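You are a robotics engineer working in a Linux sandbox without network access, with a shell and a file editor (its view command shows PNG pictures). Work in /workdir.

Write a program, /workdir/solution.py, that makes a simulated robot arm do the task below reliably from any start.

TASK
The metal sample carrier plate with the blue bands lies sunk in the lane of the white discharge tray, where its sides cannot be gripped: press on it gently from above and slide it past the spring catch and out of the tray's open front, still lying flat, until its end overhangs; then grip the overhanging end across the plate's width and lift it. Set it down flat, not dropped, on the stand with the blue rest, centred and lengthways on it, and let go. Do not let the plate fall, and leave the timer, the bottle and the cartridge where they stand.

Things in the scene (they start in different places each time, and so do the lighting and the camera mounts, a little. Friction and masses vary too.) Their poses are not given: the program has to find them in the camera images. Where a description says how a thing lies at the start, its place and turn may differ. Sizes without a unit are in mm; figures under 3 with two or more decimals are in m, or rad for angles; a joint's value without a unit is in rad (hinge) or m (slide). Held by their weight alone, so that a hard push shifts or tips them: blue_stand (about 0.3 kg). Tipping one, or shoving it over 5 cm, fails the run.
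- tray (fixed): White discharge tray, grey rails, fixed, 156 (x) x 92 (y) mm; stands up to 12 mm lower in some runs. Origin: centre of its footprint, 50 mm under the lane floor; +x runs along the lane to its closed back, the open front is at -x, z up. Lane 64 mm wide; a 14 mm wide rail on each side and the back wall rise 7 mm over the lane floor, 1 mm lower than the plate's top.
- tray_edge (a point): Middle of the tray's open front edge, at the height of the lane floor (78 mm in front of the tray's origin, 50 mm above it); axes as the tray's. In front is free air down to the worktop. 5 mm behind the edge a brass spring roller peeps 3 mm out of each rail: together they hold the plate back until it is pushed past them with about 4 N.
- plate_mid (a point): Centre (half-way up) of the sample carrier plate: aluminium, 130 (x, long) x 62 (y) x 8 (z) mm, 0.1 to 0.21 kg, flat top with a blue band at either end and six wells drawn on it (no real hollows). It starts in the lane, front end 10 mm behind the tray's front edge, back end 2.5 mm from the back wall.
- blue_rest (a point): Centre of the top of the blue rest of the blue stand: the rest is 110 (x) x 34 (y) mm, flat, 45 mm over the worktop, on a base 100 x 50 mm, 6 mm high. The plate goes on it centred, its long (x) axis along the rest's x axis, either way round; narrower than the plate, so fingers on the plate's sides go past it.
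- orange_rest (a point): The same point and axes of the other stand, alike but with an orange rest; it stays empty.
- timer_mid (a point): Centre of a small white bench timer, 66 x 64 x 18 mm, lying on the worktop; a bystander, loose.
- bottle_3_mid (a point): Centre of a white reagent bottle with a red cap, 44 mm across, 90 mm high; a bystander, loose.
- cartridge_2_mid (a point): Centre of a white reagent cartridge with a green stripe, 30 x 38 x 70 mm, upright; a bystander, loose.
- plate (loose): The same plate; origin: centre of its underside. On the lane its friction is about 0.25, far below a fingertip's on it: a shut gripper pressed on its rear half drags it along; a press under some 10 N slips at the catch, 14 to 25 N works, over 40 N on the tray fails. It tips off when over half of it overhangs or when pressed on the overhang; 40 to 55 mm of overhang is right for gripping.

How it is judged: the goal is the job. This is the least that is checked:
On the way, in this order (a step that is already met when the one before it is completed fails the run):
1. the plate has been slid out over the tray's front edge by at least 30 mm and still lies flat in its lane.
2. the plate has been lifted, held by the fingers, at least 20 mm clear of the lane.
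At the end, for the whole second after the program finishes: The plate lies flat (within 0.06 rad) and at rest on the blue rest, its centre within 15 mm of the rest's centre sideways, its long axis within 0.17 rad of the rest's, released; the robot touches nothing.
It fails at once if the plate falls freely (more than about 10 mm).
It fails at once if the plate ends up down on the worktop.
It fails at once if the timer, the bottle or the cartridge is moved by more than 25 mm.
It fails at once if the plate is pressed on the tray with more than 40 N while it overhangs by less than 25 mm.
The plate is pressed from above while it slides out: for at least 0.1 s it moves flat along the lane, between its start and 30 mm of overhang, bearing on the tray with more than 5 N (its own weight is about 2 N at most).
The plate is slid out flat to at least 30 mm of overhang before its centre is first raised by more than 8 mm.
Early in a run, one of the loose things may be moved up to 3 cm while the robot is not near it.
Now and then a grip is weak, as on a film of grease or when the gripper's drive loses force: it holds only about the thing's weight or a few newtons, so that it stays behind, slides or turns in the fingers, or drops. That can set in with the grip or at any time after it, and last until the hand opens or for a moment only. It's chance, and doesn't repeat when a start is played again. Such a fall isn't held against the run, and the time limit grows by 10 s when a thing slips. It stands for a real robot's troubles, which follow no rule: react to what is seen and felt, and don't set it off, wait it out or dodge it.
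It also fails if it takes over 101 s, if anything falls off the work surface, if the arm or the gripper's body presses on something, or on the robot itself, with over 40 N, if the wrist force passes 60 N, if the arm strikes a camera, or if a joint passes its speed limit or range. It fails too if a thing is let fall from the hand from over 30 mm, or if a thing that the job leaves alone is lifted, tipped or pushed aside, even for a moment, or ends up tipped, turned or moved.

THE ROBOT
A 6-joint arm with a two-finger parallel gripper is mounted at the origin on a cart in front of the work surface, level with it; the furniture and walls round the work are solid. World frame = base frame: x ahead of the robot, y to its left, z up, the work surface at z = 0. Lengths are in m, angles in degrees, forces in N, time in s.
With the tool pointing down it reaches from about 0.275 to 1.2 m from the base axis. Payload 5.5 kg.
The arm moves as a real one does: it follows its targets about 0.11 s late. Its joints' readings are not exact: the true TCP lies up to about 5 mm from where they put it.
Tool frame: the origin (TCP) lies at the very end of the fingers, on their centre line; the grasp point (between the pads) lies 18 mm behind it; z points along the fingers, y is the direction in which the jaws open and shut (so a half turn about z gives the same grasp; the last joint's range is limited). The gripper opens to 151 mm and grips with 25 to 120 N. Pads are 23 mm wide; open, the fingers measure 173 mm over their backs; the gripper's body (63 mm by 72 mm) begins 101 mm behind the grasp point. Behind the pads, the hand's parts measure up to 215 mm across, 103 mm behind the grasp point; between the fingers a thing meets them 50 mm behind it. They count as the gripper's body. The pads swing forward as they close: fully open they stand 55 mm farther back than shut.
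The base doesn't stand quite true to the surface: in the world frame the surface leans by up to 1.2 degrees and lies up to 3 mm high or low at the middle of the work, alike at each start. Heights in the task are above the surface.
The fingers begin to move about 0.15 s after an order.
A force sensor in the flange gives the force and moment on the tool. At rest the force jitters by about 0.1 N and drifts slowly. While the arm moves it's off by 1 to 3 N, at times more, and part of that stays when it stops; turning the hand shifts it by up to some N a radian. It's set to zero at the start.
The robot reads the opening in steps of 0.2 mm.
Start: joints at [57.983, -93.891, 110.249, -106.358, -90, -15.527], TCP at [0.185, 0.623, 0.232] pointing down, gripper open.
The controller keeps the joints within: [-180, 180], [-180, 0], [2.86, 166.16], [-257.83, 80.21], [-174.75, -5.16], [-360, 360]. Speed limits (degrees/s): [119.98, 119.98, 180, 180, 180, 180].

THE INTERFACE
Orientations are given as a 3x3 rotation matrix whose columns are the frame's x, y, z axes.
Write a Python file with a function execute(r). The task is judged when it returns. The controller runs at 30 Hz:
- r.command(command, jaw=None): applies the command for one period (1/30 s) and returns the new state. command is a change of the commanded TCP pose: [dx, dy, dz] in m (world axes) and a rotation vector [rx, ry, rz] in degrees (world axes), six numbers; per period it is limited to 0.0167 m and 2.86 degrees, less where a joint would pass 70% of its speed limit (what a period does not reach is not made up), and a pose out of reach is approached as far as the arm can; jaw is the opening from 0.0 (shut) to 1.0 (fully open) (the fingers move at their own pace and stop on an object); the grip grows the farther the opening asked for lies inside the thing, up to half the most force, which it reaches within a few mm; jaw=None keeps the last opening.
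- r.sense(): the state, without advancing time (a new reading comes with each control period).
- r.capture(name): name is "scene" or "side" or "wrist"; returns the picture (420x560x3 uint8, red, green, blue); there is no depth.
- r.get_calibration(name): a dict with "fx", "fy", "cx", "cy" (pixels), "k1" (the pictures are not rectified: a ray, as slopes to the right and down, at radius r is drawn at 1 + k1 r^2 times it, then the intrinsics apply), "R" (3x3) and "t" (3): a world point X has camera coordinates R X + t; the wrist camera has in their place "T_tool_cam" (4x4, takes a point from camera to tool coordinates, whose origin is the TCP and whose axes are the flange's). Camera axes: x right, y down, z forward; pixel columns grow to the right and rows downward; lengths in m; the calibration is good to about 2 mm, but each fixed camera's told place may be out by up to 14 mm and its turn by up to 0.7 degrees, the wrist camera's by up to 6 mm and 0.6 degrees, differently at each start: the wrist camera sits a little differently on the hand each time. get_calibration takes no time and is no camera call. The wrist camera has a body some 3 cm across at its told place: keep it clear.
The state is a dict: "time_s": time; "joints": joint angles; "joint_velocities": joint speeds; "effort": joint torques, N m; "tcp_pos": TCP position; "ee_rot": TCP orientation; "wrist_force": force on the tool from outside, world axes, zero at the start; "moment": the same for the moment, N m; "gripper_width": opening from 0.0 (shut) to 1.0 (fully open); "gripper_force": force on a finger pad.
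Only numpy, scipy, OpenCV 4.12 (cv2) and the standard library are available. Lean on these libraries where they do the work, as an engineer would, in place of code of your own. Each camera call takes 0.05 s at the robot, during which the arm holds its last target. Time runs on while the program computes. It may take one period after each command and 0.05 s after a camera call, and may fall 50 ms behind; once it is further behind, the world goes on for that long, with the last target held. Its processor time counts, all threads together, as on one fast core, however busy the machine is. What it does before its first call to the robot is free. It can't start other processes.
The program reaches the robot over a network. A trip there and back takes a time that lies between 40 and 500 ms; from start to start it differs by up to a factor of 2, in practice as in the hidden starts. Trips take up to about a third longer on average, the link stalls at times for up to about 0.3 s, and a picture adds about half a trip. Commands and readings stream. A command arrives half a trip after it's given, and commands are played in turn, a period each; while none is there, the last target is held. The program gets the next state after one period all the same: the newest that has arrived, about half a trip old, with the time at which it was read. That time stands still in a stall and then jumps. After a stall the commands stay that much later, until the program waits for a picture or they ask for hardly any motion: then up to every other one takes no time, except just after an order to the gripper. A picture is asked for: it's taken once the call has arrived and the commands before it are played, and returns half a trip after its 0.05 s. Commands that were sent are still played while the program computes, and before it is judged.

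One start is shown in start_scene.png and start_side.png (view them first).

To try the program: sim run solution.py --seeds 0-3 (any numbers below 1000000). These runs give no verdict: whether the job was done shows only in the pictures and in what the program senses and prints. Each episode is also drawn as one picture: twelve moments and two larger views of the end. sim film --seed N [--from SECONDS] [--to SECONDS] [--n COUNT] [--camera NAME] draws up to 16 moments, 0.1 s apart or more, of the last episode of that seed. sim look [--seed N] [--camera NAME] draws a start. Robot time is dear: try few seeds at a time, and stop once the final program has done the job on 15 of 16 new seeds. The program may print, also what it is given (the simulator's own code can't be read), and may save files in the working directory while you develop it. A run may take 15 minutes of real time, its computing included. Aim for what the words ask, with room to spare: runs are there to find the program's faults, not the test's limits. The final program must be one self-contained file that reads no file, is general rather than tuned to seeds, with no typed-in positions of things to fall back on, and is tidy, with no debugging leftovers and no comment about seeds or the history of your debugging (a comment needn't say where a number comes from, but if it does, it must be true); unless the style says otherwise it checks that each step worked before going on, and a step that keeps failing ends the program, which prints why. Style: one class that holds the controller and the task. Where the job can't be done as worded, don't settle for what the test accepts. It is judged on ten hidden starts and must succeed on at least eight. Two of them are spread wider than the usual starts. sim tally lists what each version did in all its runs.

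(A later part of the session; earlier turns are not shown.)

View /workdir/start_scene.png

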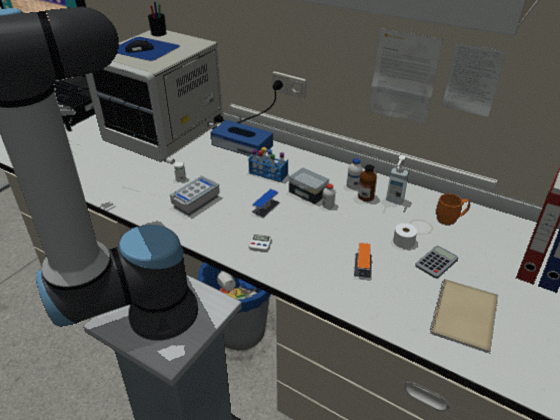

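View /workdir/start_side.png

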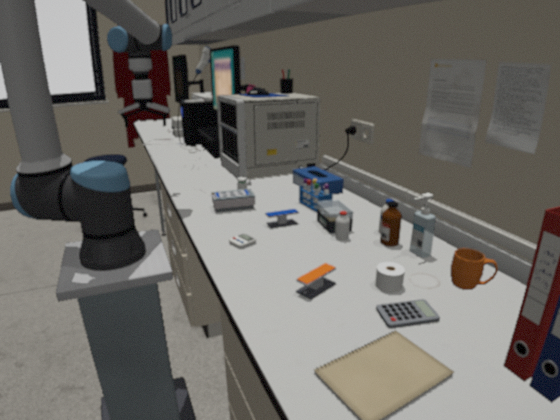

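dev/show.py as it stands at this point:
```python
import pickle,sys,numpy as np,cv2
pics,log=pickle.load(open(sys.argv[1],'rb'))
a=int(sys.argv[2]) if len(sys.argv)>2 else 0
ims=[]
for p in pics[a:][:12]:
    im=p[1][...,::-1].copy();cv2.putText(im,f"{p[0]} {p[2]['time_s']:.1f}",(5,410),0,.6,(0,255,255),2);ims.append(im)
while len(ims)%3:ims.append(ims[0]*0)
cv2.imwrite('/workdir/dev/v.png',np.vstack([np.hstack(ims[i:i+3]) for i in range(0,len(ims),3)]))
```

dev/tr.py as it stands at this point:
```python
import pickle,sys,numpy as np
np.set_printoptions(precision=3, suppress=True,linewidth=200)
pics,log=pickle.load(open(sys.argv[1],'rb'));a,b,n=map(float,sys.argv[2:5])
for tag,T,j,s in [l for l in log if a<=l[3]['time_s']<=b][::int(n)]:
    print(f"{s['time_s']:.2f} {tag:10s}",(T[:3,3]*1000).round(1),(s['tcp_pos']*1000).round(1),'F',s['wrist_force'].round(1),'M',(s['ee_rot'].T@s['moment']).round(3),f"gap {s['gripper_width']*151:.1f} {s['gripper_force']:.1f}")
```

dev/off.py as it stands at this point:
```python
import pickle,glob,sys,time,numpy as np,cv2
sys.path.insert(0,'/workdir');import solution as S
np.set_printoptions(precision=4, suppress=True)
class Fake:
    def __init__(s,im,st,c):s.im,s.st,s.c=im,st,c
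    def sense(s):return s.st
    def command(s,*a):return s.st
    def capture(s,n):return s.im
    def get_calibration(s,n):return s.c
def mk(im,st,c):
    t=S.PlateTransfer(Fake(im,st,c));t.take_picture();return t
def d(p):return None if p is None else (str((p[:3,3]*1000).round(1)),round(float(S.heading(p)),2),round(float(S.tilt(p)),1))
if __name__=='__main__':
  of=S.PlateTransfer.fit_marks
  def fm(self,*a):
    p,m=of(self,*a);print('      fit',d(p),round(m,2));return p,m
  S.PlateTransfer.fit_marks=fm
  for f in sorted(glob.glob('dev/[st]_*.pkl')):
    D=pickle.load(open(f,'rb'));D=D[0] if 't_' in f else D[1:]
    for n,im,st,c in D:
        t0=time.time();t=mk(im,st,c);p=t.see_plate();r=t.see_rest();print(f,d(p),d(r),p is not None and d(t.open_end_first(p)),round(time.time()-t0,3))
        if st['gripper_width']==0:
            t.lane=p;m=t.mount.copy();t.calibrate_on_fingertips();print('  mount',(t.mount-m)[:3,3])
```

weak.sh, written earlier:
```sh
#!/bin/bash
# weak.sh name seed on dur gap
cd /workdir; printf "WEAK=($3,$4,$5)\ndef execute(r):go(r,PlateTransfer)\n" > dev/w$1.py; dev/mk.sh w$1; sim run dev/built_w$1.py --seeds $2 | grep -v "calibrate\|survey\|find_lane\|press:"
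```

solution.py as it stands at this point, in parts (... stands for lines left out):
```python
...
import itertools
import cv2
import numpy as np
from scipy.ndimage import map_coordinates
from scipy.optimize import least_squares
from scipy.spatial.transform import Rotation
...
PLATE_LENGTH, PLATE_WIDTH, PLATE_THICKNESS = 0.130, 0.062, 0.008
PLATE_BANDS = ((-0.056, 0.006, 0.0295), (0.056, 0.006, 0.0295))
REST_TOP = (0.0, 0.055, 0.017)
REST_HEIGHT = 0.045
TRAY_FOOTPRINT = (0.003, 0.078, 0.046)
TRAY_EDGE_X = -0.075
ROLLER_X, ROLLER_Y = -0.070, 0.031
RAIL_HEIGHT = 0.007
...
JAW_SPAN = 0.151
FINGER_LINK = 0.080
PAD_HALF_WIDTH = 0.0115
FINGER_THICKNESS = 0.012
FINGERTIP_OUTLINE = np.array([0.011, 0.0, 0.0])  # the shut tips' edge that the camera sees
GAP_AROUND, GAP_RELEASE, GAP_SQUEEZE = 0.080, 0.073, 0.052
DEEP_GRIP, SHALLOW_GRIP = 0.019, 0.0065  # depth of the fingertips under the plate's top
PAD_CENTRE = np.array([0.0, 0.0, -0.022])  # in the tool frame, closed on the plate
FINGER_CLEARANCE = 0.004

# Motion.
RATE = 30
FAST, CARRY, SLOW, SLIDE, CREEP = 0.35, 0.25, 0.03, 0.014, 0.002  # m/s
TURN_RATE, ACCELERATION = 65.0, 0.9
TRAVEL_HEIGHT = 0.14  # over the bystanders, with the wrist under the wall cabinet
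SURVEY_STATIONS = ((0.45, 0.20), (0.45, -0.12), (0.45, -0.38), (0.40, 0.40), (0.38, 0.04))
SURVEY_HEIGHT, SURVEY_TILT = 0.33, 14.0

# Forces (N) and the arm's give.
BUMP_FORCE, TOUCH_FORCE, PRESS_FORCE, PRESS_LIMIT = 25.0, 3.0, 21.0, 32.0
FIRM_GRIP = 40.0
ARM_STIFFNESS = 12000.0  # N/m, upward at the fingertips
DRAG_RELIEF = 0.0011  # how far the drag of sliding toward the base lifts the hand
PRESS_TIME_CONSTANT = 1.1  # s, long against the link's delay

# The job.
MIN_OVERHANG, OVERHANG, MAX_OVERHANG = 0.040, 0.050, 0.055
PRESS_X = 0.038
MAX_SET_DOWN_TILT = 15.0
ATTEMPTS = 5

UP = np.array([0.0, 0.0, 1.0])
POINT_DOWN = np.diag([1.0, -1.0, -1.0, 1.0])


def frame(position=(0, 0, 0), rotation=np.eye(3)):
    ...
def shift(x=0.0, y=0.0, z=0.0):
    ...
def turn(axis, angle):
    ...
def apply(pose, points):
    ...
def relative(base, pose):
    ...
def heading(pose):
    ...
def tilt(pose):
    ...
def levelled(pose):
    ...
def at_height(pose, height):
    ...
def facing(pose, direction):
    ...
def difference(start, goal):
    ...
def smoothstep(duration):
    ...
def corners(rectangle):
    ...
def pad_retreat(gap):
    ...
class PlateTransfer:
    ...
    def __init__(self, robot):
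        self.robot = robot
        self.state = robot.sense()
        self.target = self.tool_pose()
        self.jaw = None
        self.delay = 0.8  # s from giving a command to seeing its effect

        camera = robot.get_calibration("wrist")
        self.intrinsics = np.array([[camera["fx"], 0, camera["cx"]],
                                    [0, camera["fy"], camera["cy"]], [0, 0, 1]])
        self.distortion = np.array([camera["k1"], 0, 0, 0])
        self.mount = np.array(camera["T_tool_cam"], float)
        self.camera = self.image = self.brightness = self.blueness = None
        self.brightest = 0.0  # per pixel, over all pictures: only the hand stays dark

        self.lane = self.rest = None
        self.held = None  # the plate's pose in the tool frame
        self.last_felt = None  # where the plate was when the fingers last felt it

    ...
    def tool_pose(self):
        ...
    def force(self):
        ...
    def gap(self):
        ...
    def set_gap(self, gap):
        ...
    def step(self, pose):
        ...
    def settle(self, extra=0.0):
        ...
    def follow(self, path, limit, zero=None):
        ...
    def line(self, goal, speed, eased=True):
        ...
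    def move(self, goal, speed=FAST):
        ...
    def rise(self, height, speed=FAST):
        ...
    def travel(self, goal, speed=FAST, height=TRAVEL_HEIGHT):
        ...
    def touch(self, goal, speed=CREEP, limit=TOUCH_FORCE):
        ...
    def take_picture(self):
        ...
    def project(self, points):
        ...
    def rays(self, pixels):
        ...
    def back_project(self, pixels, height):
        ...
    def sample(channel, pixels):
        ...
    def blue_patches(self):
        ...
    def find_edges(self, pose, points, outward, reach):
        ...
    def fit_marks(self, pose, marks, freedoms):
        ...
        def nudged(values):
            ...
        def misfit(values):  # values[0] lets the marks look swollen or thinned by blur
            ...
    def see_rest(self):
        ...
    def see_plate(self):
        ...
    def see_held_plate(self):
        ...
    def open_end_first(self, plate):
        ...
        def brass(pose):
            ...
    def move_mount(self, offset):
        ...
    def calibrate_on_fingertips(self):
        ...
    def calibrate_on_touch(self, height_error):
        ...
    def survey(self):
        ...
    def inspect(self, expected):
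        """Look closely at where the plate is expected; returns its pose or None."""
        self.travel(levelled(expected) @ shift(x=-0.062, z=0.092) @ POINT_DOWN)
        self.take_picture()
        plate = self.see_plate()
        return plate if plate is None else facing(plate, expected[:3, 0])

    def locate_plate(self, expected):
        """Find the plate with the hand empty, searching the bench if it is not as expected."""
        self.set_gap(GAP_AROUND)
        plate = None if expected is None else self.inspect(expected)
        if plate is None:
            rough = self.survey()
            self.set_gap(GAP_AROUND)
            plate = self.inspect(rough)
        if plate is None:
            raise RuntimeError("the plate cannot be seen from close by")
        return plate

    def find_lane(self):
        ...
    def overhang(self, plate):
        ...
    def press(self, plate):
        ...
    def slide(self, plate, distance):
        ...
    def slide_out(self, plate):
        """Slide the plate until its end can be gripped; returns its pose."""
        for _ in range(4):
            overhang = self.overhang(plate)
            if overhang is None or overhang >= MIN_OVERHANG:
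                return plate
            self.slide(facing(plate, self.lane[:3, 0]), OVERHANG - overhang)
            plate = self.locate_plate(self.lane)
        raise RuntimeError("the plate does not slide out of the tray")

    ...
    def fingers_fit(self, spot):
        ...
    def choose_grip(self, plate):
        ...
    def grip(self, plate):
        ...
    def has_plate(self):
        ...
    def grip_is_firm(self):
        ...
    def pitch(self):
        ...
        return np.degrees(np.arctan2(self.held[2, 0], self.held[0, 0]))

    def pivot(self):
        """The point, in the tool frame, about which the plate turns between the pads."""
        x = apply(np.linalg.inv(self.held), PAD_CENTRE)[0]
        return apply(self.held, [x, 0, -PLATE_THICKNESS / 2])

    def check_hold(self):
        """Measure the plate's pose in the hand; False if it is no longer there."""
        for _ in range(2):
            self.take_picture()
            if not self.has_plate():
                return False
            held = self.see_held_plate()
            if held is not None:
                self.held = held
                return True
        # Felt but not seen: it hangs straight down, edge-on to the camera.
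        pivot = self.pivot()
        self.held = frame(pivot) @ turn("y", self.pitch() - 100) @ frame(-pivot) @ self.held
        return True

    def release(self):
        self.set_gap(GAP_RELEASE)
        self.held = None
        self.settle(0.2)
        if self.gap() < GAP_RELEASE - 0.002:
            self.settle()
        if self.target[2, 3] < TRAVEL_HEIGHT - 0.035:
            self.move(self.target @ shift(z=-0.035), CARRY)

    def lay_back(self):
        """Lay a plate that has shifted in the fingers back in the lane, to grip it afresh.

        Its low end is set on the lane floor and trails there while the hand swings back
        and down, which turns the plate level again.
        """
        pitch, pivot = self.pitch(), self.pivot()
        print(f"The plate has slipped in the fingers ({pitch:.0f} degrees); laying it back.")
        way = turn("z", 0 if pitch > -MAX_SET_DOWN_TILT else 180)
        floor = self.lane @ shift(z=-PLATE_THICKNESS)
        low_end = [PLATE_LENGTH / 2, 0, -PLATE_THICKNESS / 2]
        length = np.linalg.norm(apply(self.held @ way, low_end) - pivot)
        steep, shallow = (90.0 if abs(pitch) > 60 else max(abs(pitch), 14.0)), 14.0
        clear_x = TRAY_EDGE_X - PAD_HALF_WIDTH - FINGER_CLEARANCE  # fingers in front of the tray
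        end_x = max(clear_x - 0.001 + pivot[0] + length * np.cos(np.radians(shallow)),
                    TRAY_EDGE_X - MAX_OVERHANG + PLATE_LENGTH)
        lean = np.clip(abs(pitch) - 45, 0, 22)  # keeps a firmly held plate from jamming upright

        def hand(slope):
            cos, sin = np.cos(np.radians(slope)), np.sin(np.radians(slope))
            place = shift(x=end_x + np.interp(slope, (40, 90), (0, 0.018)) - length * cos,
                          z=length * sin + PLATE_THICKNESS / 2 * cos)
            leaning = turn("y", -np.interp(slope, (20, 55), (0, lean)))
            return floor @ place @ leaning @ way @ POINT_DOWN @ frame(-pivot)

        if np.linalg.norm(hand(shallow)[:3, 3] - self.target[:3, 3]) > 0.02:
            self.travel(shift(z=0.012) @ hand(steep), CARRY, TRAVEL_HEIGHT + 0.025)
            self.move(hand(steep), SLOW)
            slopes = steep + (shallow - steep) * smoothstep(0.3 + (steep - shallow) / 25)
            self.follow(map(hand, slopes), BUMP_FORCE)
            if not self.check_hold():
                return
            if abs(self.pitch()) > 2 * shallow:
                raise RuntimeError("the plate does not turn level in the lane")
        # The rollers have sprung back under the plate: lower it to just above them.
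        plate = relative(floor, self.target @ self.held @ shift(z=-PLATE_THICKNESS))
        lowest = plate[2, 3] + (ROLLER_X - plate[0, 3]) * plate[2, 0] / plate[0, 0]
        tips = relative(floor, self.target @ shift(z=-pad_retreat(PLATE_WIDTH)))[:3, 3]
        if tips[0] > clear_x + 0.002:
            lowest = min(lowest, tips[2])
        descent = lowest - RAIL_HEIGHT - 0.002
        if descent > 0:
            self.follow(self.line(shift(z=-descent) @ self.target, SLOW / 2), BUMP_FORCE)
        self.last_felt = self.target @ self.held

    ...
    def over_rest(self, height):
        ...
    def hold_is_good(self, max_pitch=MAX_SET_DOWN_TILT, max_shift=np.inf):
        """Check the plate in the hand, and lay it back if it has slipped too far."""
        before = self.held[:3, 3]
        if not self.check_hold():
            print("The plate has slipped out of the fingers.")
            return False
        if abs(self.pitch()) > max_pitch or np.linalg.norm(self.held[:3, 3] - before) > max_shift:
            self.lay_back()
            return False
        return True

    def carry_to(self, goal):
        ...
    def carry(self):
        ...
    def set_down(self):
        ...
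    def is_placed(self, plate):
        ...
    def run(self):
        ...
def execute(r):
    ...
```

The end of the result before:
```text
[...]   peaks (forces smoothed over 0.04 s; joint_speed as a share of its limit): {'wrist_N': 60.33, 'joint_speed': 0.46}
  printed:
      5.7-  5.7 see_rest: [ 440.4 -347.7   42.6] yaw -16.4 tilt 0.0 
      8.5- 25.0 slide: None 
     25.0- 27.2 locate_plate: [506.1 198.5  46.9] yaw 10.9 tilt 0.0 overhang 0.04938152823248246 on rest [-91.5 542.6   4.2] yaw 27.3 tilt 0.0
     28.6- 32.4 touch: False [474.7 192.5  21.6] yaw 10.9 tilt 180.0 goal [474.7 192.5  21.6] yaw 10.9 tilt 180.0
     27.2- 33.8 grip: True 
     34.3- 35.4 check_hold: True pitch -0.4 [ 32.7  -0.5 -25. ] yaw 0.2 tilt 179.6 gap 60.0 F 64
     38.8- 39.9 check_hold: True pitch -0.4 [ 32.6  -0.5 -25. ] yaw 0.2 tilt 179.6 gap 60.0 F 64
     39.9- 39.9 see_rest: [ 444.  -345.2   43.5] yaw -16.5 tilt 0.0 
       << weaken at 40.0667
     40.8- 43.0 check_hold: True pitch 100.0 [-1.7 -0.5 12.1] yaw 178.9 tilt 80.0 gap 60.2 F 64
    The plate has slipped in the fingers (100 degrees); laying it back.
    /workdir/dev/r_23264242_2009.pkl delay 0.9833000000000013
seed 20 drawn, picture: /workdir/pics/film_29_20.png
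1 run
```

```bash
cd /workdir; python3 dev/show.py dev/r_23264242_2009.pkl 5; python3 dev/tr.py dev/r_23264242_2009.pkl 46.8 49 2; sim film --seed 20 --from 46 --to 48.4 --n 6 --camera side
```

View /workdir/dev/v.png

View /workdir/pics/film_29_20.png

```text
46.80 lay_back   [594.2 213.8 165. ] [566.4 130.4 164.9] F [ 6.2 -3.4 -0.1] M [-0.058 -1.068 -0.134] gap 60.2 64.5
46.87 lay_back   [594.6 215.  165. ] [570.2 141.9 164.9] F [ 5.7 -3.7  0.8] M [-0.05  -1.093 -0.128] gap 60.2 64.5
46.93 lay_back   [594.6 215.1 164.6] [573.8 152.7 164.9] F [ 4.1 -2.8  0.5] M [-0.028 -1.13  -0.12 ] gap 60.2 64.5
46.98 lay_back   [594.6 215.1 161.4] [576.3 160.3 164.8] F [ 4.9 -3.5  1.5] M [-0.053 -1.148 -0.131] gap 60.2 64.5
47.05 lay_back   [594.6 215.1 156. ] [579.5 169.9 164.8] F [ 5.4 -2.1  1.4] M [-0.043 -1.179 -0.115] gap 60.2 64.5
47.12 lay_back   [594.6 215.1 149.4] [582.4 178.6 164.8] F [ 5.  -3.4  1.5] M [-0.024 -1.203 -0.129] gap 60.2 64.5
47.24 lay_back   [594.6 215.1 142.5] [587.1 192.8 164.8] F [ 5.4 -2.5  0.6] M [-0.016 -1.217 -0.132] gap 60.2 64.5
47.31 lay_back   [594.6 215.1 136.3] [589.2 199.  164.8] F [ 5.3 -2.6  1. ] M [-0.012 -1.238 -0.126] gap 60.2 64.5
47.38 lay_back   [594.6 215.1 131.9] [591.1 204.9 164.8] F [ 5.3 -2.6  0.2] M [-0.    -1.251 -0.119] gap 60.2 64.5
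47.45 lay_back   [594.6 215.1 130.2] [592.4 209.  164.8] F [ 4.9 -2.7  1. ] M [ 0.003 -1.261 -0.121] gap 60.2 64.5
47.52 lay_back   [594.6 215.1 129.9] [593.5 212.  164.9] F [ 4.8 -2.1  1. ] M [ 0.015 -1.271 -0.116] gap 60.2 64.5
47.58 lay_back   [594.6 215.1 128.9] [594.1 214.  164.8] F [ 5.  -2.3  1. ] M [ 0.011 -1.273 -0.132] gap 60.2 64.5
47.60 lay_back   [594.6 215.1 127.4] [594.2 214.3 164.8] F [ 5.  -2.3  1.1] M [ 0.011 -1.283 -0.127] gap 60.2 64.5
47.67 lay_back   [594.6 215.1 125.6] [594.5 214.9 164.4] F [ 4.6 -2.   2.4] M [-0.04  -1.257 -0.119] gap 60.2 64.5
47.73 lay_back   [594.6 215.1 123.8] [594.7 215.1 162.3] F [ 5.2 -2.6  2.5] M [-0.056 -1.226 -0.129] gap 60.2 64.5
47.80 lay_back   [594.6 215.1 121.9] [594.8 215.2 157.9] F [ 5.3 -1.9  2.1] M [-0.076 -1.255 -0.121] gap 60.2 64.5
47.86 lay_back   [594.6 215.1 120.3] [594.7 215.2 152.7] F [ 4.7 -1.9  1.6] M [-0.058 -1.274 -0.122] gap 60.2 64.5
47.92 lay_back   [594.6 215.1 119. ] [594.6 215.2 146. ] F [ 4.4 -2.7  1.6] M [-0.089 -1.316 -0.126] gap 60.2 64.6
47.99 lay_back   [594.6 215.1 118.3] [594.5 215.1 139.5] F [ 4.9 -2.2  0.5] M [-0.074 -1.333 -0.127] gap 60.2 64.6
48.02 lay_back   [594.6 215.1 118.2] [594.5 215.1 136.7] F [ 4.7 -2.4  0.1] M [-0.069 -1.343 -0.128] gap 60.2 64.6
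picture: /workdir/pics/part_4_20.png
```

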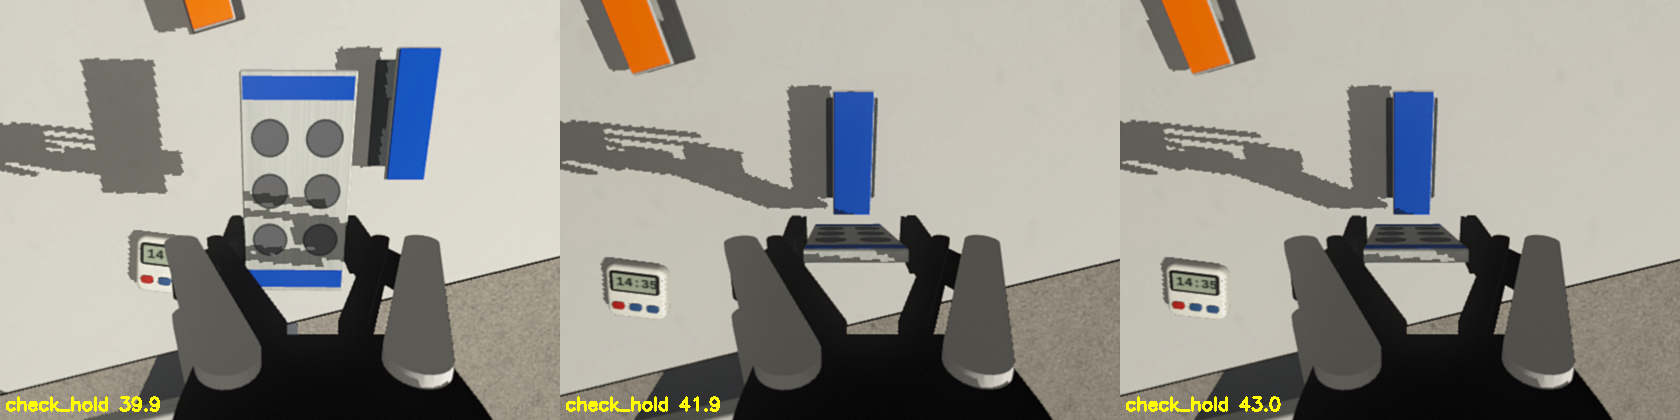

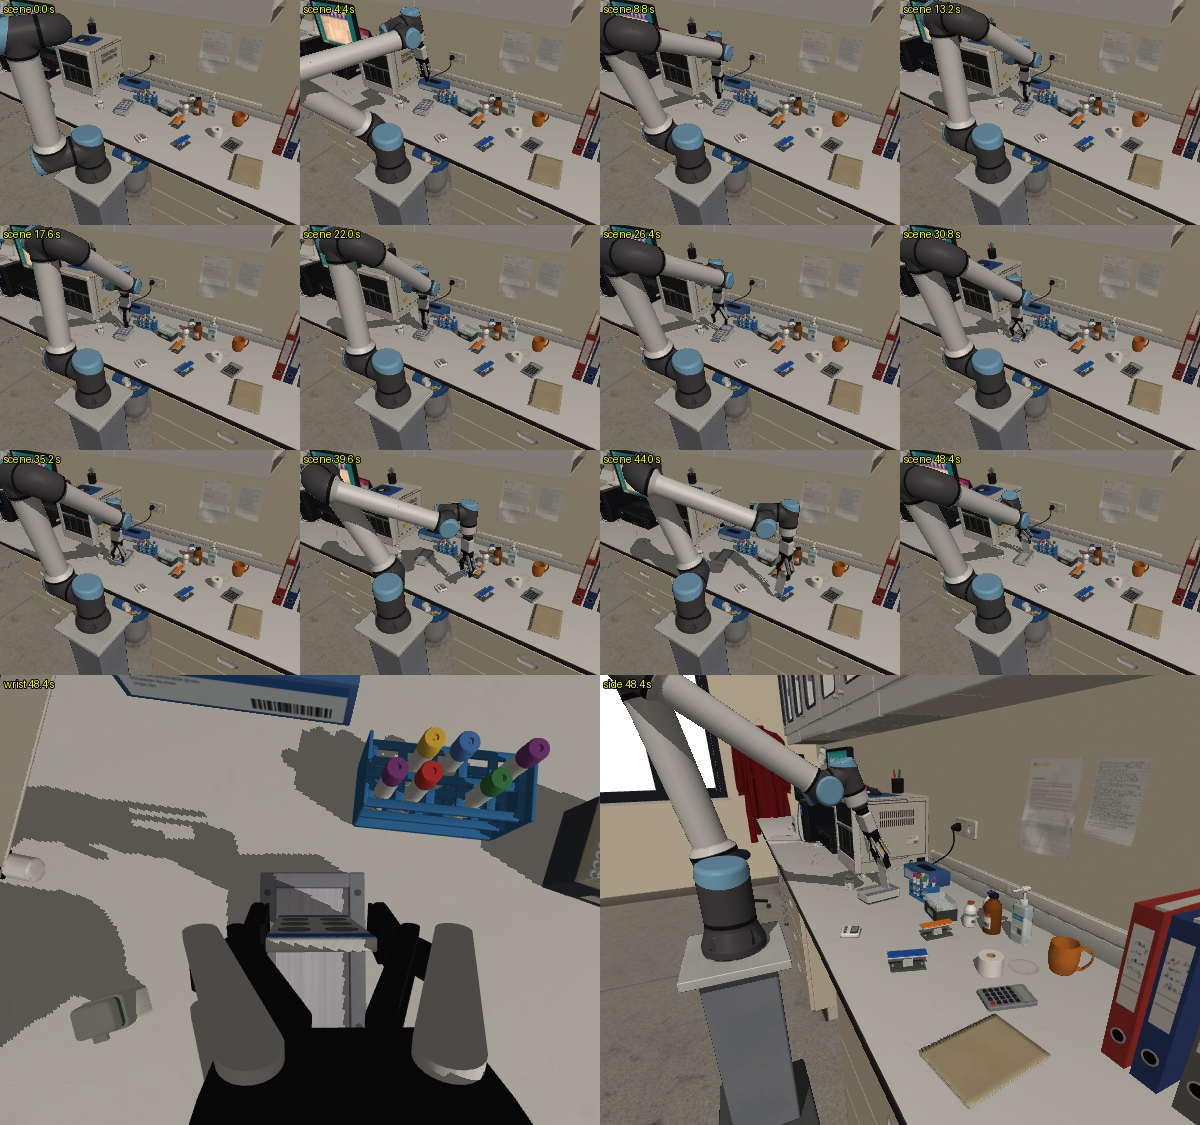

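```bash
cd /workdir; python3 - <<'E'
s=open('solution.py').read()
def rep(a,b):
    global s
    assert s.count(a)==1,a
    s=s.replace(a,b)
def between(a,b,new):
    global s
    i=s.index(a);j=s.index(b,i);s=s[:i]+new+s[j:]
rep("SURVEY_STATIONS =","HANGING_HEIGHT = 0.18  # the same, with the plate hanging down from the fingers\nSURVEY_STATIONS =")
rep("ATTEMPTS = 5","MAX_LEAN = 28.0  # of the hand, which keeps a hanging plate from jamming upright on the lane\nATTEMPTS = 5")
rep("        self.last_felt = None ","        self.held_is_seen = False\n        self.last_felt = None ")
between("    def check_hold(self","    def release(self",'''    def check_hold(self):
        """Measure the plate's pose in the hand; False if it is no longer there."""
        self.take_picture()
        if not self.has_plate():
            return False
        held = self.see_held_plate()
        self.held_is_seen = held is not None
        if self.held_is_seen:
            self.held = held
        return True

''')
rep('''    def lay_back(self):''','''    def sound_low_end(self):
        """A plate that is felt but not seen hangs edge-on to the camera.  Find how far down
        it reaches by touching its end to the lane floor."""
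        longest = PLATE_LENGTH + 0.007
        over = (self.lane @ shift(x=-0.010, z=longest - PLATE_THICKNESS) @ turn("y", -MAX_LEAN)
                @ POINT_DOWN @ frame(-PAD_CENTRE))
        self.travel(over, CARRY, HANGING_HEIGHT)
        if not self.touch(shift(z=-0.055) @ over, 1.5 * CREEP) and self.has_plate():
            raise RuntimeError("the plate is felt in the fingers but cannot be found")
        length = longest - (over[2, 3] - self.target[2, 3])
        self.held = (frame(PAD_CENTRE) @ POINT_DOWN @ turn("y", 90 + MAX_LEAN)
                     @ shift(x=length - PLATE_LENGTH / 2, z=PLATE_THICKNESS / 2))
        self.move(shift(z=0.012) @ self.target, CARRY)

    def lay_back(self):''')
rep('''        pitch, pivot = self.pitch(), self.pivot()
        print(f"The plate has slipped in the fingers ({pitch:.0f} degrees); laying it back.")
''','''        if not self.held_is_seen:
            self.sound_low_end()
        pitch, pivot = self.pitch(), self.pivot()
''')
rep("lean = np.clip(abs(pitch) - 45, 0, 22)  # keeps a firmly held plate from jamming upright","lean = np.clip(abs(pitch) - 45, 0, MAX_LEAN)")
rep("CARRY, TRAVEL_HEIGHT + 0.025)","CARRY, HANGING_HEIGHT)")
rep("if abs(self.pitch()) > 2 * shallow:","if not self.held_is_seen or abs(self.pitch()) > 2 * shallow:")
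rep('''        if abs(self.pitch()) > max_pitch or np.linalg.norm(self.held[:3, 3] - before) > max_shift:
            self.lay_back()
            return False
        return True
''','''        if (self.held_is_seen and abs(self.pitch()) < max_pitch
                and np.linalg.norm(self.held[:3, 3] - before) < max_shift):
            return True
        print("The plate has slipped in the fingers; laying it back to grip it again.")
        self.lay_back()
        return False
''')
open('solution.py','w').write(s)
E
sed -i "s/'lay_back',/'lay_back','sound_low_end',/" dev/harness.py
dev/weak.sh K 20 2 0.1 0.3 0.06198; dev/weak.sh L 21 1 1.5 0.3 0.06196
cat > dev/margins.py <<'E'
import pickle,glob,sys,numpy as np
sys.path.insert(0,'/workdir/dev');from off import *
of=S.PlateTransfer.fit_marks;M=[]
def fm(self,*a):
    p,m=of(self,*a);M.append(round(float(m),2));return p,m
S.PlateTransfer.fit_marks=fm
for f in sorted(glob.glob('dev/r_*.pkl'))[int(sys.argv[1]):]:
    pics,log=pickle.load(open(f,'rb'));o=[]
    for tag,im,st,c,mount,held in pics:
        t=mk(im,st,c);t.mount=mount;t.take_picture();M.clear()
        if tag=='check_hold':
            if st['gripper_force']<.1:continue
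            t.held=held;t.see_held_plate();o.append(f'H{max(M)}');M.clear()
            if t.see_rest() is not None:o.append(f'r{max(M)}')
        elif tag in('find_lane','locate_plate'):
            p=t.see_plate();o.append(f'P{max(M+[0])}')
            if tag=='find_lane':
                red,_,blue=np.moveaxis(t.image,2,0);b=(red-blue)/(red+blue+.06);patch=np.mgrid[-4:5,-4:5,-3:-2].reshape(3,-1).T/1000
                o.append('brass'+str([round(float(sum(t.sample(b,t.project(S.apply(q,patch+[S.ROLLER_X,y,0]))).max() for y in(-.031,.031))),2) for q in(p,p@S.turn('z',180))]))
    print(f[6:14],*o)
E
OMP_NUM_THREADS=1 python3 dev/margins.py 0
```

```text
seed 20: ran (61.24 s, 0.21 s of it while the program computed)
  peaks (forces smoothed over 0.04 s; joint_speed as a share of its limit): {'wrist_N': 52.64, 'joint_speed': 0.46}
  printed:
      5.7-  5.7 see_rest: [ 440.4 -347.7   42.6] yaw -16.4 tilt 0.0 
      8.5- 25.1 slide: None 
     25.1- 27.3 locate_plate: [506.3 198.6  46.7] yaw 10.8 tilt 0.0 overhang 0.049164108118248444 on rest [-91.4 542.6   4.1] yaw 27.3 tilt 0.0
     28.7- 32.5 touch: False [474.8 192.5  21.4] yaw 10.8 tilt 180.0 goal [474.8 192.5  21.4] yaw 10.8 tilt 180.0
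     27.3- 33.8 grip: True 
     34.4- 35.5 check_hold: True pitch -0.4 [ 32.5  -0.5 -25.1] yaw 0.2 tilt 179.6 gap 60.0 F 64
     39.0- 40.1 check_hold: True pitch -0.3 [ 32.5  -0.5 -25. ] yaw 0.2 tilt 179.7 gap 60.0 F 64
     40.1- 40.1 see_rest: [ 444.  -345.3   43.4] yaw -16.5 tilt 0.0 
       << weaken at 40.2
     40.9- 42.0 check_hold: True pitch -0.3 [ 32.5  -0.5 -25. ] yaw 0.2 tilt 179.7 gap 60.4 F 64
    The plate has slipped in the fingers; laying it back to grip it again.
     46.4- 56.2 touch: True [564.8 209.9 133.5] yaw 11.0 tilt 152.0 goal [564.7 209.9 102.4] yaw 11.0 tilt 152.0
     42.0- 56.5 sound_low_end: None 
     58.3- 59.6 check_hold: True pitch 100.2 [-9.8 -0.5 24.5] yaw -179.3 tilt 79.8 gap 60.4 F 67
    STOP the plate does not turn level in the lane
    /workdir/dev/r_23394860_2086.pkl delay 1.0
seed 20 drawn, picture: /workdir/pics/film_30_20.png
1 run
seed 21: ran (88.58 s, 0.37 s of it while the program computed)
  peaks (forces smoothed over 0.04 s; joint_speed as a share of its limit): {'wrist_N': 22.04, 'joint_speed': 0.46}
  printed:
      5.5-  5.5 see_rest: [ 467.8 -431.1   42.4] yaw 1.6 tilt 0.0 
      8.1- 23.0 slide: None 
     23.0- 25.0 locate_plate: [521.5 159.9  53.4] yaw -10.2 tilt 0.0 overhang 0.04874687345636863 on rest [ 69.8 589.3  10.9] yaw -11.8 tilt 0.0
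     26.4- 30.1 touch: False [490.  165.6  28.1] yaw -10.2 tilt 180.0 goal [490.  165.6  28.1] yaw -10.2 tilt 180.0
     25.0- 31.4 grip: True 
     32.1- 33.1 check_hold: True pitch 2.9 [ 31.7  -0.5 -22.4] yaw -0.2 tilt 177.1 gap 60.0 F 65
       << weaken at 34.5167
     35.3- 36.3 check_hold: True pitch 83.0 [ 3.6 -0.3 19.5] yaw 1.1 tilt 97.0 gap 60.4 F 64
    The plate has slipped in the fingers; laying it back to grip it again.
     43.0- 44.1 check_hold: True pitch 14.4 [ 40.9  -0.6 -15.9] yaw -0.2 tilt 165.6 gap 60.2 F 63
     36.3- 45.2 lay_back: None 
     45.2- 46.9 release: None 
     46.9- 48.7 locate_plate: [530.6 158.5  60.5] yaw -10.6 tilt 4.5 overhang 0.039572247343512015 on rest [ 78.8 587.7  18. ] yaw -12.1 tilt 4.5
     48.7- 61.1 slide: None 
     61.1- 63.2 locate_plate: [521.5 160.3  59.6] yaw -11.1 tilt 4.5 overhang 0.04862545111290987 on rest [ 69.8 589.7  17.2] yaw -12.7 tilt 4.5
     64.6- 68.3 touch: False [487.3 166.7  36.9] yaw -11.1 tilt 175.5 goal [487.3 166.7  36.9] yaw -11.1 tilt 175.5
     63.2- 69.6 grip: True 
     70.2- 71.2 check_hold: True pitch 0.1 [ 32.6  -0.6 -24.3] yaw -0.3 tilt 179.9 gap 60.0 F 64
     74.9- 76.0 check_hold: True pitch 0.4 [ 32.5  -0.6 -24.1] yaw -0.3 tilt 179.6 gap 60.0 F 64
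     76.0- 76.0 see_rest: [ 466.8 -423.9   44. ] yaw 1.9 tilt 0.0 
     77.7- 78.7 check_hold: True pitch 0.1 [ 32.5  -0.6 -24.3] yaw -0.3 tilt 179.9 gap 60.0 F 64
     79.2- 83.4 touch: True [ 434.4 -425.4   29.2] yaw 1.6 tilt 179.9 goal [ 434.4 -425.4   20.6] yaw 1.6 tilt 179.9
     78.7- 83.4 set_down: None 
     83.4- 85.0 release: None 
     85.0- 86.9 locate_plate: [ 466.5 -424.9   54.2] yaw 1.8 tilt 0.0 overhang None on rest [-0.3 -1.1 10.3] yaw -0.1 tilt 0.0
    The plate lies on the blue rest.
    /workdir/dev/r_23478369_2110.pkl delay 1.0
seed 21 drawn, picture: /workdir/pics/film_31_21.png
1 run
22138228 P1.0 brass[1.31, -0.03] P1.0 H0.94 H0.94 r1.0 H0.94 P1.0
22139214 P1.0 brass[1.15, -0.01] P1.0 H0.94 H0.92 r1.0 H0.94 P1.0
22228212 P1.0 brass[1.14, 0.02] P1.0 H0.9 H0.9 r1.0 H0.9 P1.0
22229278 P1.0 brass[1.26, -0.01] P1.0 H0.92 H0.92 r1.0 H0.92 P1.0
22229306 P1.0 brass[1.25, 0.04] P1.0 H0.89 H0.89 r1.0 H0.89 P1.0
22232302 P1.0 brass[1.32, -0.02] P1.0 H0.92 H0.92 r1.0 H0.92 P1.0
22267756 P1.0 brass[1.37, 0.04] P1.0 H0.94 H0.94 r1.0 H0.94 P1.0
22268679 P1.0 brass[1.01, -0.05] P1.0 H0.91 H0.91 r1.0 H0.9 P1.0
22429176 P1.0 brass[1.38, -0.07] P1.0 H0.92 r0.63 P1.0 H0.93 r0.69 H0.93 r1.0 H0.93 P1.0
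22473980 P1.0 brass[1.3, -0.03] P1.0 H0.92 H0.9 r1.0 H0.92
22569883 P1.0 brass[1.31, -0.02] P1.0 H0.92 H0.91 r1.0 H0.92 P1.0 H0.93 H0.93 r1.0 H0.93 P1.0
22630759 P1.0 brass[1.22, -0.02] P1.0 H0.92 H0.97 r1.0 H0.92 P1.0 H0.92 H0.92 r1.0 H0.92 P1.0
22687448 P1.0 brass[1.1, -0.04] P1.0 H0.91 P1.0 H0.81 r0.81 H0.81 r1.0 H0.81 P1.0
22763454 P1.0 brass[0.86, -0.04] P1.0 H0.92 H0.92 r1.0 H0.92 P1.0
22814317 P1.0 brass[1.0, -0.02] P1.0 H0.93 P1.0 H0.8 H0.83 r1.0 H0.83 P1.0
22853700 P1.0 brass[1.06, -0.03] P1.0 H0.93 H0.93 r1.0
22945997 P1.0 brass[1.05, -0.03] P1.0 H0.93 H0.93 r1.0 H0.93 H0.93 r1.0 H0.93 P1.0
22995208 P1.0 brass[1.3, -0.05] P1.0 H0.92
23027448 P1.0 brass[1.3, -0.06] P1.0 H0.92
23147313 P1.0 brass[1.31, -0.06] P1.0 H0.92 H1.0 P1.0 H0.83 H0.83 r1.0 H0.83 P1.0
23219328 P1.0 brass[1.09, 0.0] P1.0 H0.93 H0.93 r1.0 H0.95 P1.0 P1.0 H0.93 H0.93 r1.0 H0.93 P1.0
23264242 P1.0 brass[1.11, -0.06] P1.0 H0.92 H0.92 r1.0 H0.0 r1.0 H0.0 r1.0
23394860 P1.0 brass[1.12, -0.06] P1.0 H0.92 H0.92 r1.0 H0.0 r1.0 H0.94
23478369 P1.0 brass[1.29, -0.03] P1.0 H0.92 H0.91 H0.94 P1.0 P1.0 H0.92 H0.92 r1.0 H0.92 P1.0
```

```bash
cd /workdir; python3 dev/tr.py dev/r_23394860_2086.pkl 55.6 60 2; python3 dev/show.py dev/r_23394860_2086.pkl 5
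```

View /workdir/dev/v.png

```text
55.62 touch      [564.7 209.9 132.6] [564.5 209.9 134.5] F [ 4.7 -2.9  1.8] M [-0.165 -1.653 -0.132] gap 60.4 64.6
55.63 touch      [564.7 209.9 132.4] [564.5 209.9 134.4] F [ 4.8 -2.7  1.6] M [-0.183 -1.653 -0.125] gap 60.4 64.6
55.63 touch      [564.7 209.9 132.2] [564.5 209.9 134.4] F [ 4.8 -2.7  1.6] M [-0.183 -1.653 -0.125] gap 60.4 64.6
55.68 touch      [564.7 209.9 132. ] [564.5 209.9 134.3] F [ 4.3 -2.8  1.7] M [-0.179 -1.657 -0.125] gap 60.4 64.6
55.75 touch      [564.7 209.9 131.8] [564.5 209.9 134.1] F [ 4.5 -2.7  1.7] M [-0.171 -1.652 -0.116] gap 60.4 64.6
55.82 touch      [564.7 209.9 131.6] [564.5 209.9 133.9] F [ 4.4 -2.7  1.4] M [-0.19  -1.65  -0.117] gap 60.4 64.6
55.99 touch      [564.7 209.9 131.4] [564.7 209.9 133.5] F [ 4.1 -2.5  3.5] M [-0.097 -1.41  -0.134] gap 60.4 64.7
56.06 touch      [564.7 209.9 131.2] [564.8 209.9 133.5] F [ 4.  -2.6  4.6] M [-0.081 -1.283 -0.138] gap 60.4 64.8
56.16 touch      [564.7 209.9 131.5] [564.9 209.9 133.4] F [ 3.7 -2.6  6.4] M [-0.09  -1.087 -0.147] gap 60.4 64.9
56.23 touch      [564.8 209.9 133.1] [565.  209.9 133.3] F [ 3.4 -2.6  7.8] M [-0.083 -0.953 -0.156] gap 60.4 65.0
56.28 sound_low_end [564.8 209.9 133.9] [565.1 209.9 133.3] F [ 3.  -2.7  8.4] M [-0.088 -0.837 -0.151] gap 60.4 65.1
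56.35 sound_low_end [564.8 209.9 136.6] [565.2 209.9 133.2] F [ 2.8 -2.7  9.5] M [-0.08  -0.711 -0.154] gap 60.4 65.2
56.42 sound_low_end [564.8 209.9 140.5] [565.3 209.9 133.2] F [ 2.5 -2.5 10.4] M [-0.079 -0.581 -0.163] gap 60.4 65.3
56.48 sound_low_end [564.8 209.9 144. ] [565.4 209.9 133.1] F [ 2.5 -2.7 11.5] M [-0.096 -0.437 -0.171] gap 60.4 65.4
56.50 lay_back   [564.8 209.9 145.5] [565.5 209.9 133.1] F [ 2.3 -2.8 11.7] M [-0.09  -0.404 -0.167] gap 60.4 65.4
56.53 lay_back   [566.5 210.2 145.5] [565.5 209.9 133.1] F [ 2.3 -2.7 12.2] M [-0.09  -0.333 -0.175] gap 60.4 65.5
56.60 lay_back   [571.1 211.1 145.5] [565.6 210.  133. ] F [ 2.2 -2.5 13.3] M [-0.088 -0.186 -0.188] gap 60.4 65.5
56.67 lay_back   [577.7 212.4 145.5] [565.7 210.  132.9] F [ 2.  -2.3 14.5] M [-0.083 -0.048 -0.188] gap 60.4 65.6
56.72 lay_back   [585.4 213.9 145.5] [565.8 210.  132.9] F [ 1.8 -2.6 15.5] M [-0.084  0.062 -0.195] gap 60.4 65.7
56.77 lay_back   [593.3 215.5 145.5] [565.8 210.  133. ] F [ 3.1 -2.4 11.9] M [-0.138 -0.05  -0.178] gap 60.4 65.6
56.84 lay_back   [600.6 216.9 145.5] [565.4 209.9 133.2] F [ 4.9 -2.7  5.1] M [-0.145 -0.714 -0.155] gap 60.4 64.9
56.91 lay_back   [606.3 218.  145.5] [565.  209.9 133.6] F [ 4.3 -2.5  1.3] M [-0.094 -1.59  -0.127] gap 60.4 64.6
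57.08 lay_back   [609.6 218.7 145.5] [564.6 209.9 140.1] F [ 4.6 -2.8  1.3] M [-0.086 -1.665 -0.118] gap 60.4 64.6
57.15 lay_back   [610.  218.7 145.4] [564.7 209.9 143.3] F [ 4.3 -2.4  1.1] M [-0.064 -1.6   -0.109] gap 60.4 64.6
57.15 lay_back   [610.  218.7 144.7] [564.7 209.9 143.3] F [ 4.3 -2.4  1.1] M [-0.064 -1.6   -0.109] gap 60.4 64.6
57.19 lay_back   [610.  218.7 143.4] [564.9 209.9 144.5] F [ 3.6 -2.6  1.4] M [-0.083 -1.681 -0.114] gap 60.4 64.6
57.26 lay_back   [610.  218.7 141.8] [566.2 210.2 145.2] F [ 3.1 -3.   1. ] M [-0.065 -1.835 -0.113] gap 60.4 64.6
57.33 lay_back   [610.  218.7 140. ] [569.6 210.9 145.3] F [ 3.2 -2.7  1.4] M [-0.068 -1.828 -0.12 ] gap 60.4 64.6
57.49 lay_back   [610.  218.7 138.1] [586.1 214.1 145.4] F [ 3.9 -1.8  0.7] M [-0.053 -1.681 -0.114] gap 60.4 64.6
57.56 lay_back   [610.  218.7 136.3] [593.8 215.6 145.4] F [ 4.5 -2.7  0.7] M [-0.071 -1.612 -0.116] gap 60.4 64.6
57.58 lay_back   [610.  218.7 134.8] [596.5 216.1 145.4] F [ 5.6 -2.3  1.3] M [-0.069 -1.583 -0.112] gap 60.4 64.6
57.65 lay_back   [610.  218.7 133.8] [602.9 217.3 145.4] F [ 4.8 -2.3  1.5] M [-0.075 -1.534 -0.095] gap 60.4 64.6
57.72 lay_back   [610.  218.7 133.5] [607.3 218.2 145.4] F [ 5.4 -2.   2. ] M [-0.084 -1.466 -0.129] gap 60.4 64.6
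57.78 lay_back   [609.8 218.7 133.5] [609.3 218.5 145.3] F [ 4.7 -2.5  1.7] M [-0.079 -1.548 -0.119] gap 60.4 64.6
57.89 lay_back   [609.2 218.6 133.5] [609.9 218.7 144.3] F [ 4.  -2.9  1.6] M [-0.067 -1.641 -0.115] gap 60.4 64.6
57.96 lay_back   [608.3 218.4 133.5] [609.9 218.7 143. ] F [ 4.  -2.4  1.7] M [-0.069 -1.657 -0.119] gap 60.4 64.6
58.02 lay_back   [606.9 218.1 133.5] [609.9 218.7 141.6] F [ 4.2 -2.4  1. ] M [-0.063 -1.652 -0.097] gap 60.4 64.6
58.08 lay_back   [605.3 217.8 133.5] [609.9 218.7 140.1] F [ 4.5 -2.9  1.2] M [-0.099 -1.656 -0.114] gap 60.4 64.6
58.14 lay_back   [603.2 217.4 133.5] [610.6 218.9 139.2] F [-8.1 -2.1 27.6] M [ 0.802 -1.398 -0.081] gap 60.4 66.9
58.21 lay_back   [602.5 217.3 133.8] [611.7 219.1 139.1] F [-10.5  -1.   37.1] M [ 1.709 -0.659 -0.064] gap 60.4 68.3
58.23 lay_back   [604.8 217.7 135.3] [612.  219.2 139. ] F [-10.5  -2.8  40.5] M [ 1.218 -0.281 -0.058] gap 60.4 68.7
58.27 lay_back   [607.9 218.3 137.4] [612.6 219.3 138.9] F [-14.4  -0.8  49.5] M [ 2.084  0.253 -0.032] gap 60.4 69.8
58.34 lay_back   [610.3 218.8 139. ] [613.2 219.4 138.7] F [-16.   -0.4  53. ] M [ 2.198  0.578 -0.04 ] gap 60.4 70.6
58.41 check_hold [610.6 218.9 139.2] [613.4 219.4 138.7] F [-14.9  -0.5  52.1] M [ 2.152  0.667 -0.027] gap 60.4 70.7
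58.50 check_hold [610.6 218.9 139.2] [612.8 219.2 138.6] F [-11.2  -0.4  47. ] M [ 1.859  1.131 -0.065] gap 60.4 70.4
58.57 check_hold [610.6 218.9 139.2] [611.8 219.1 138.4] F [-6.6  0.1 40.1] M [ 1.68   1.949 -0.077] gap 60.4 69.6
58.63 check_hold [610.6 218.9 139.2] [610.2 218.7 137.9] F [-1.   0.8 29.3] M [ 1.435  1.87  -0.096] gap 60.4 68.8
```

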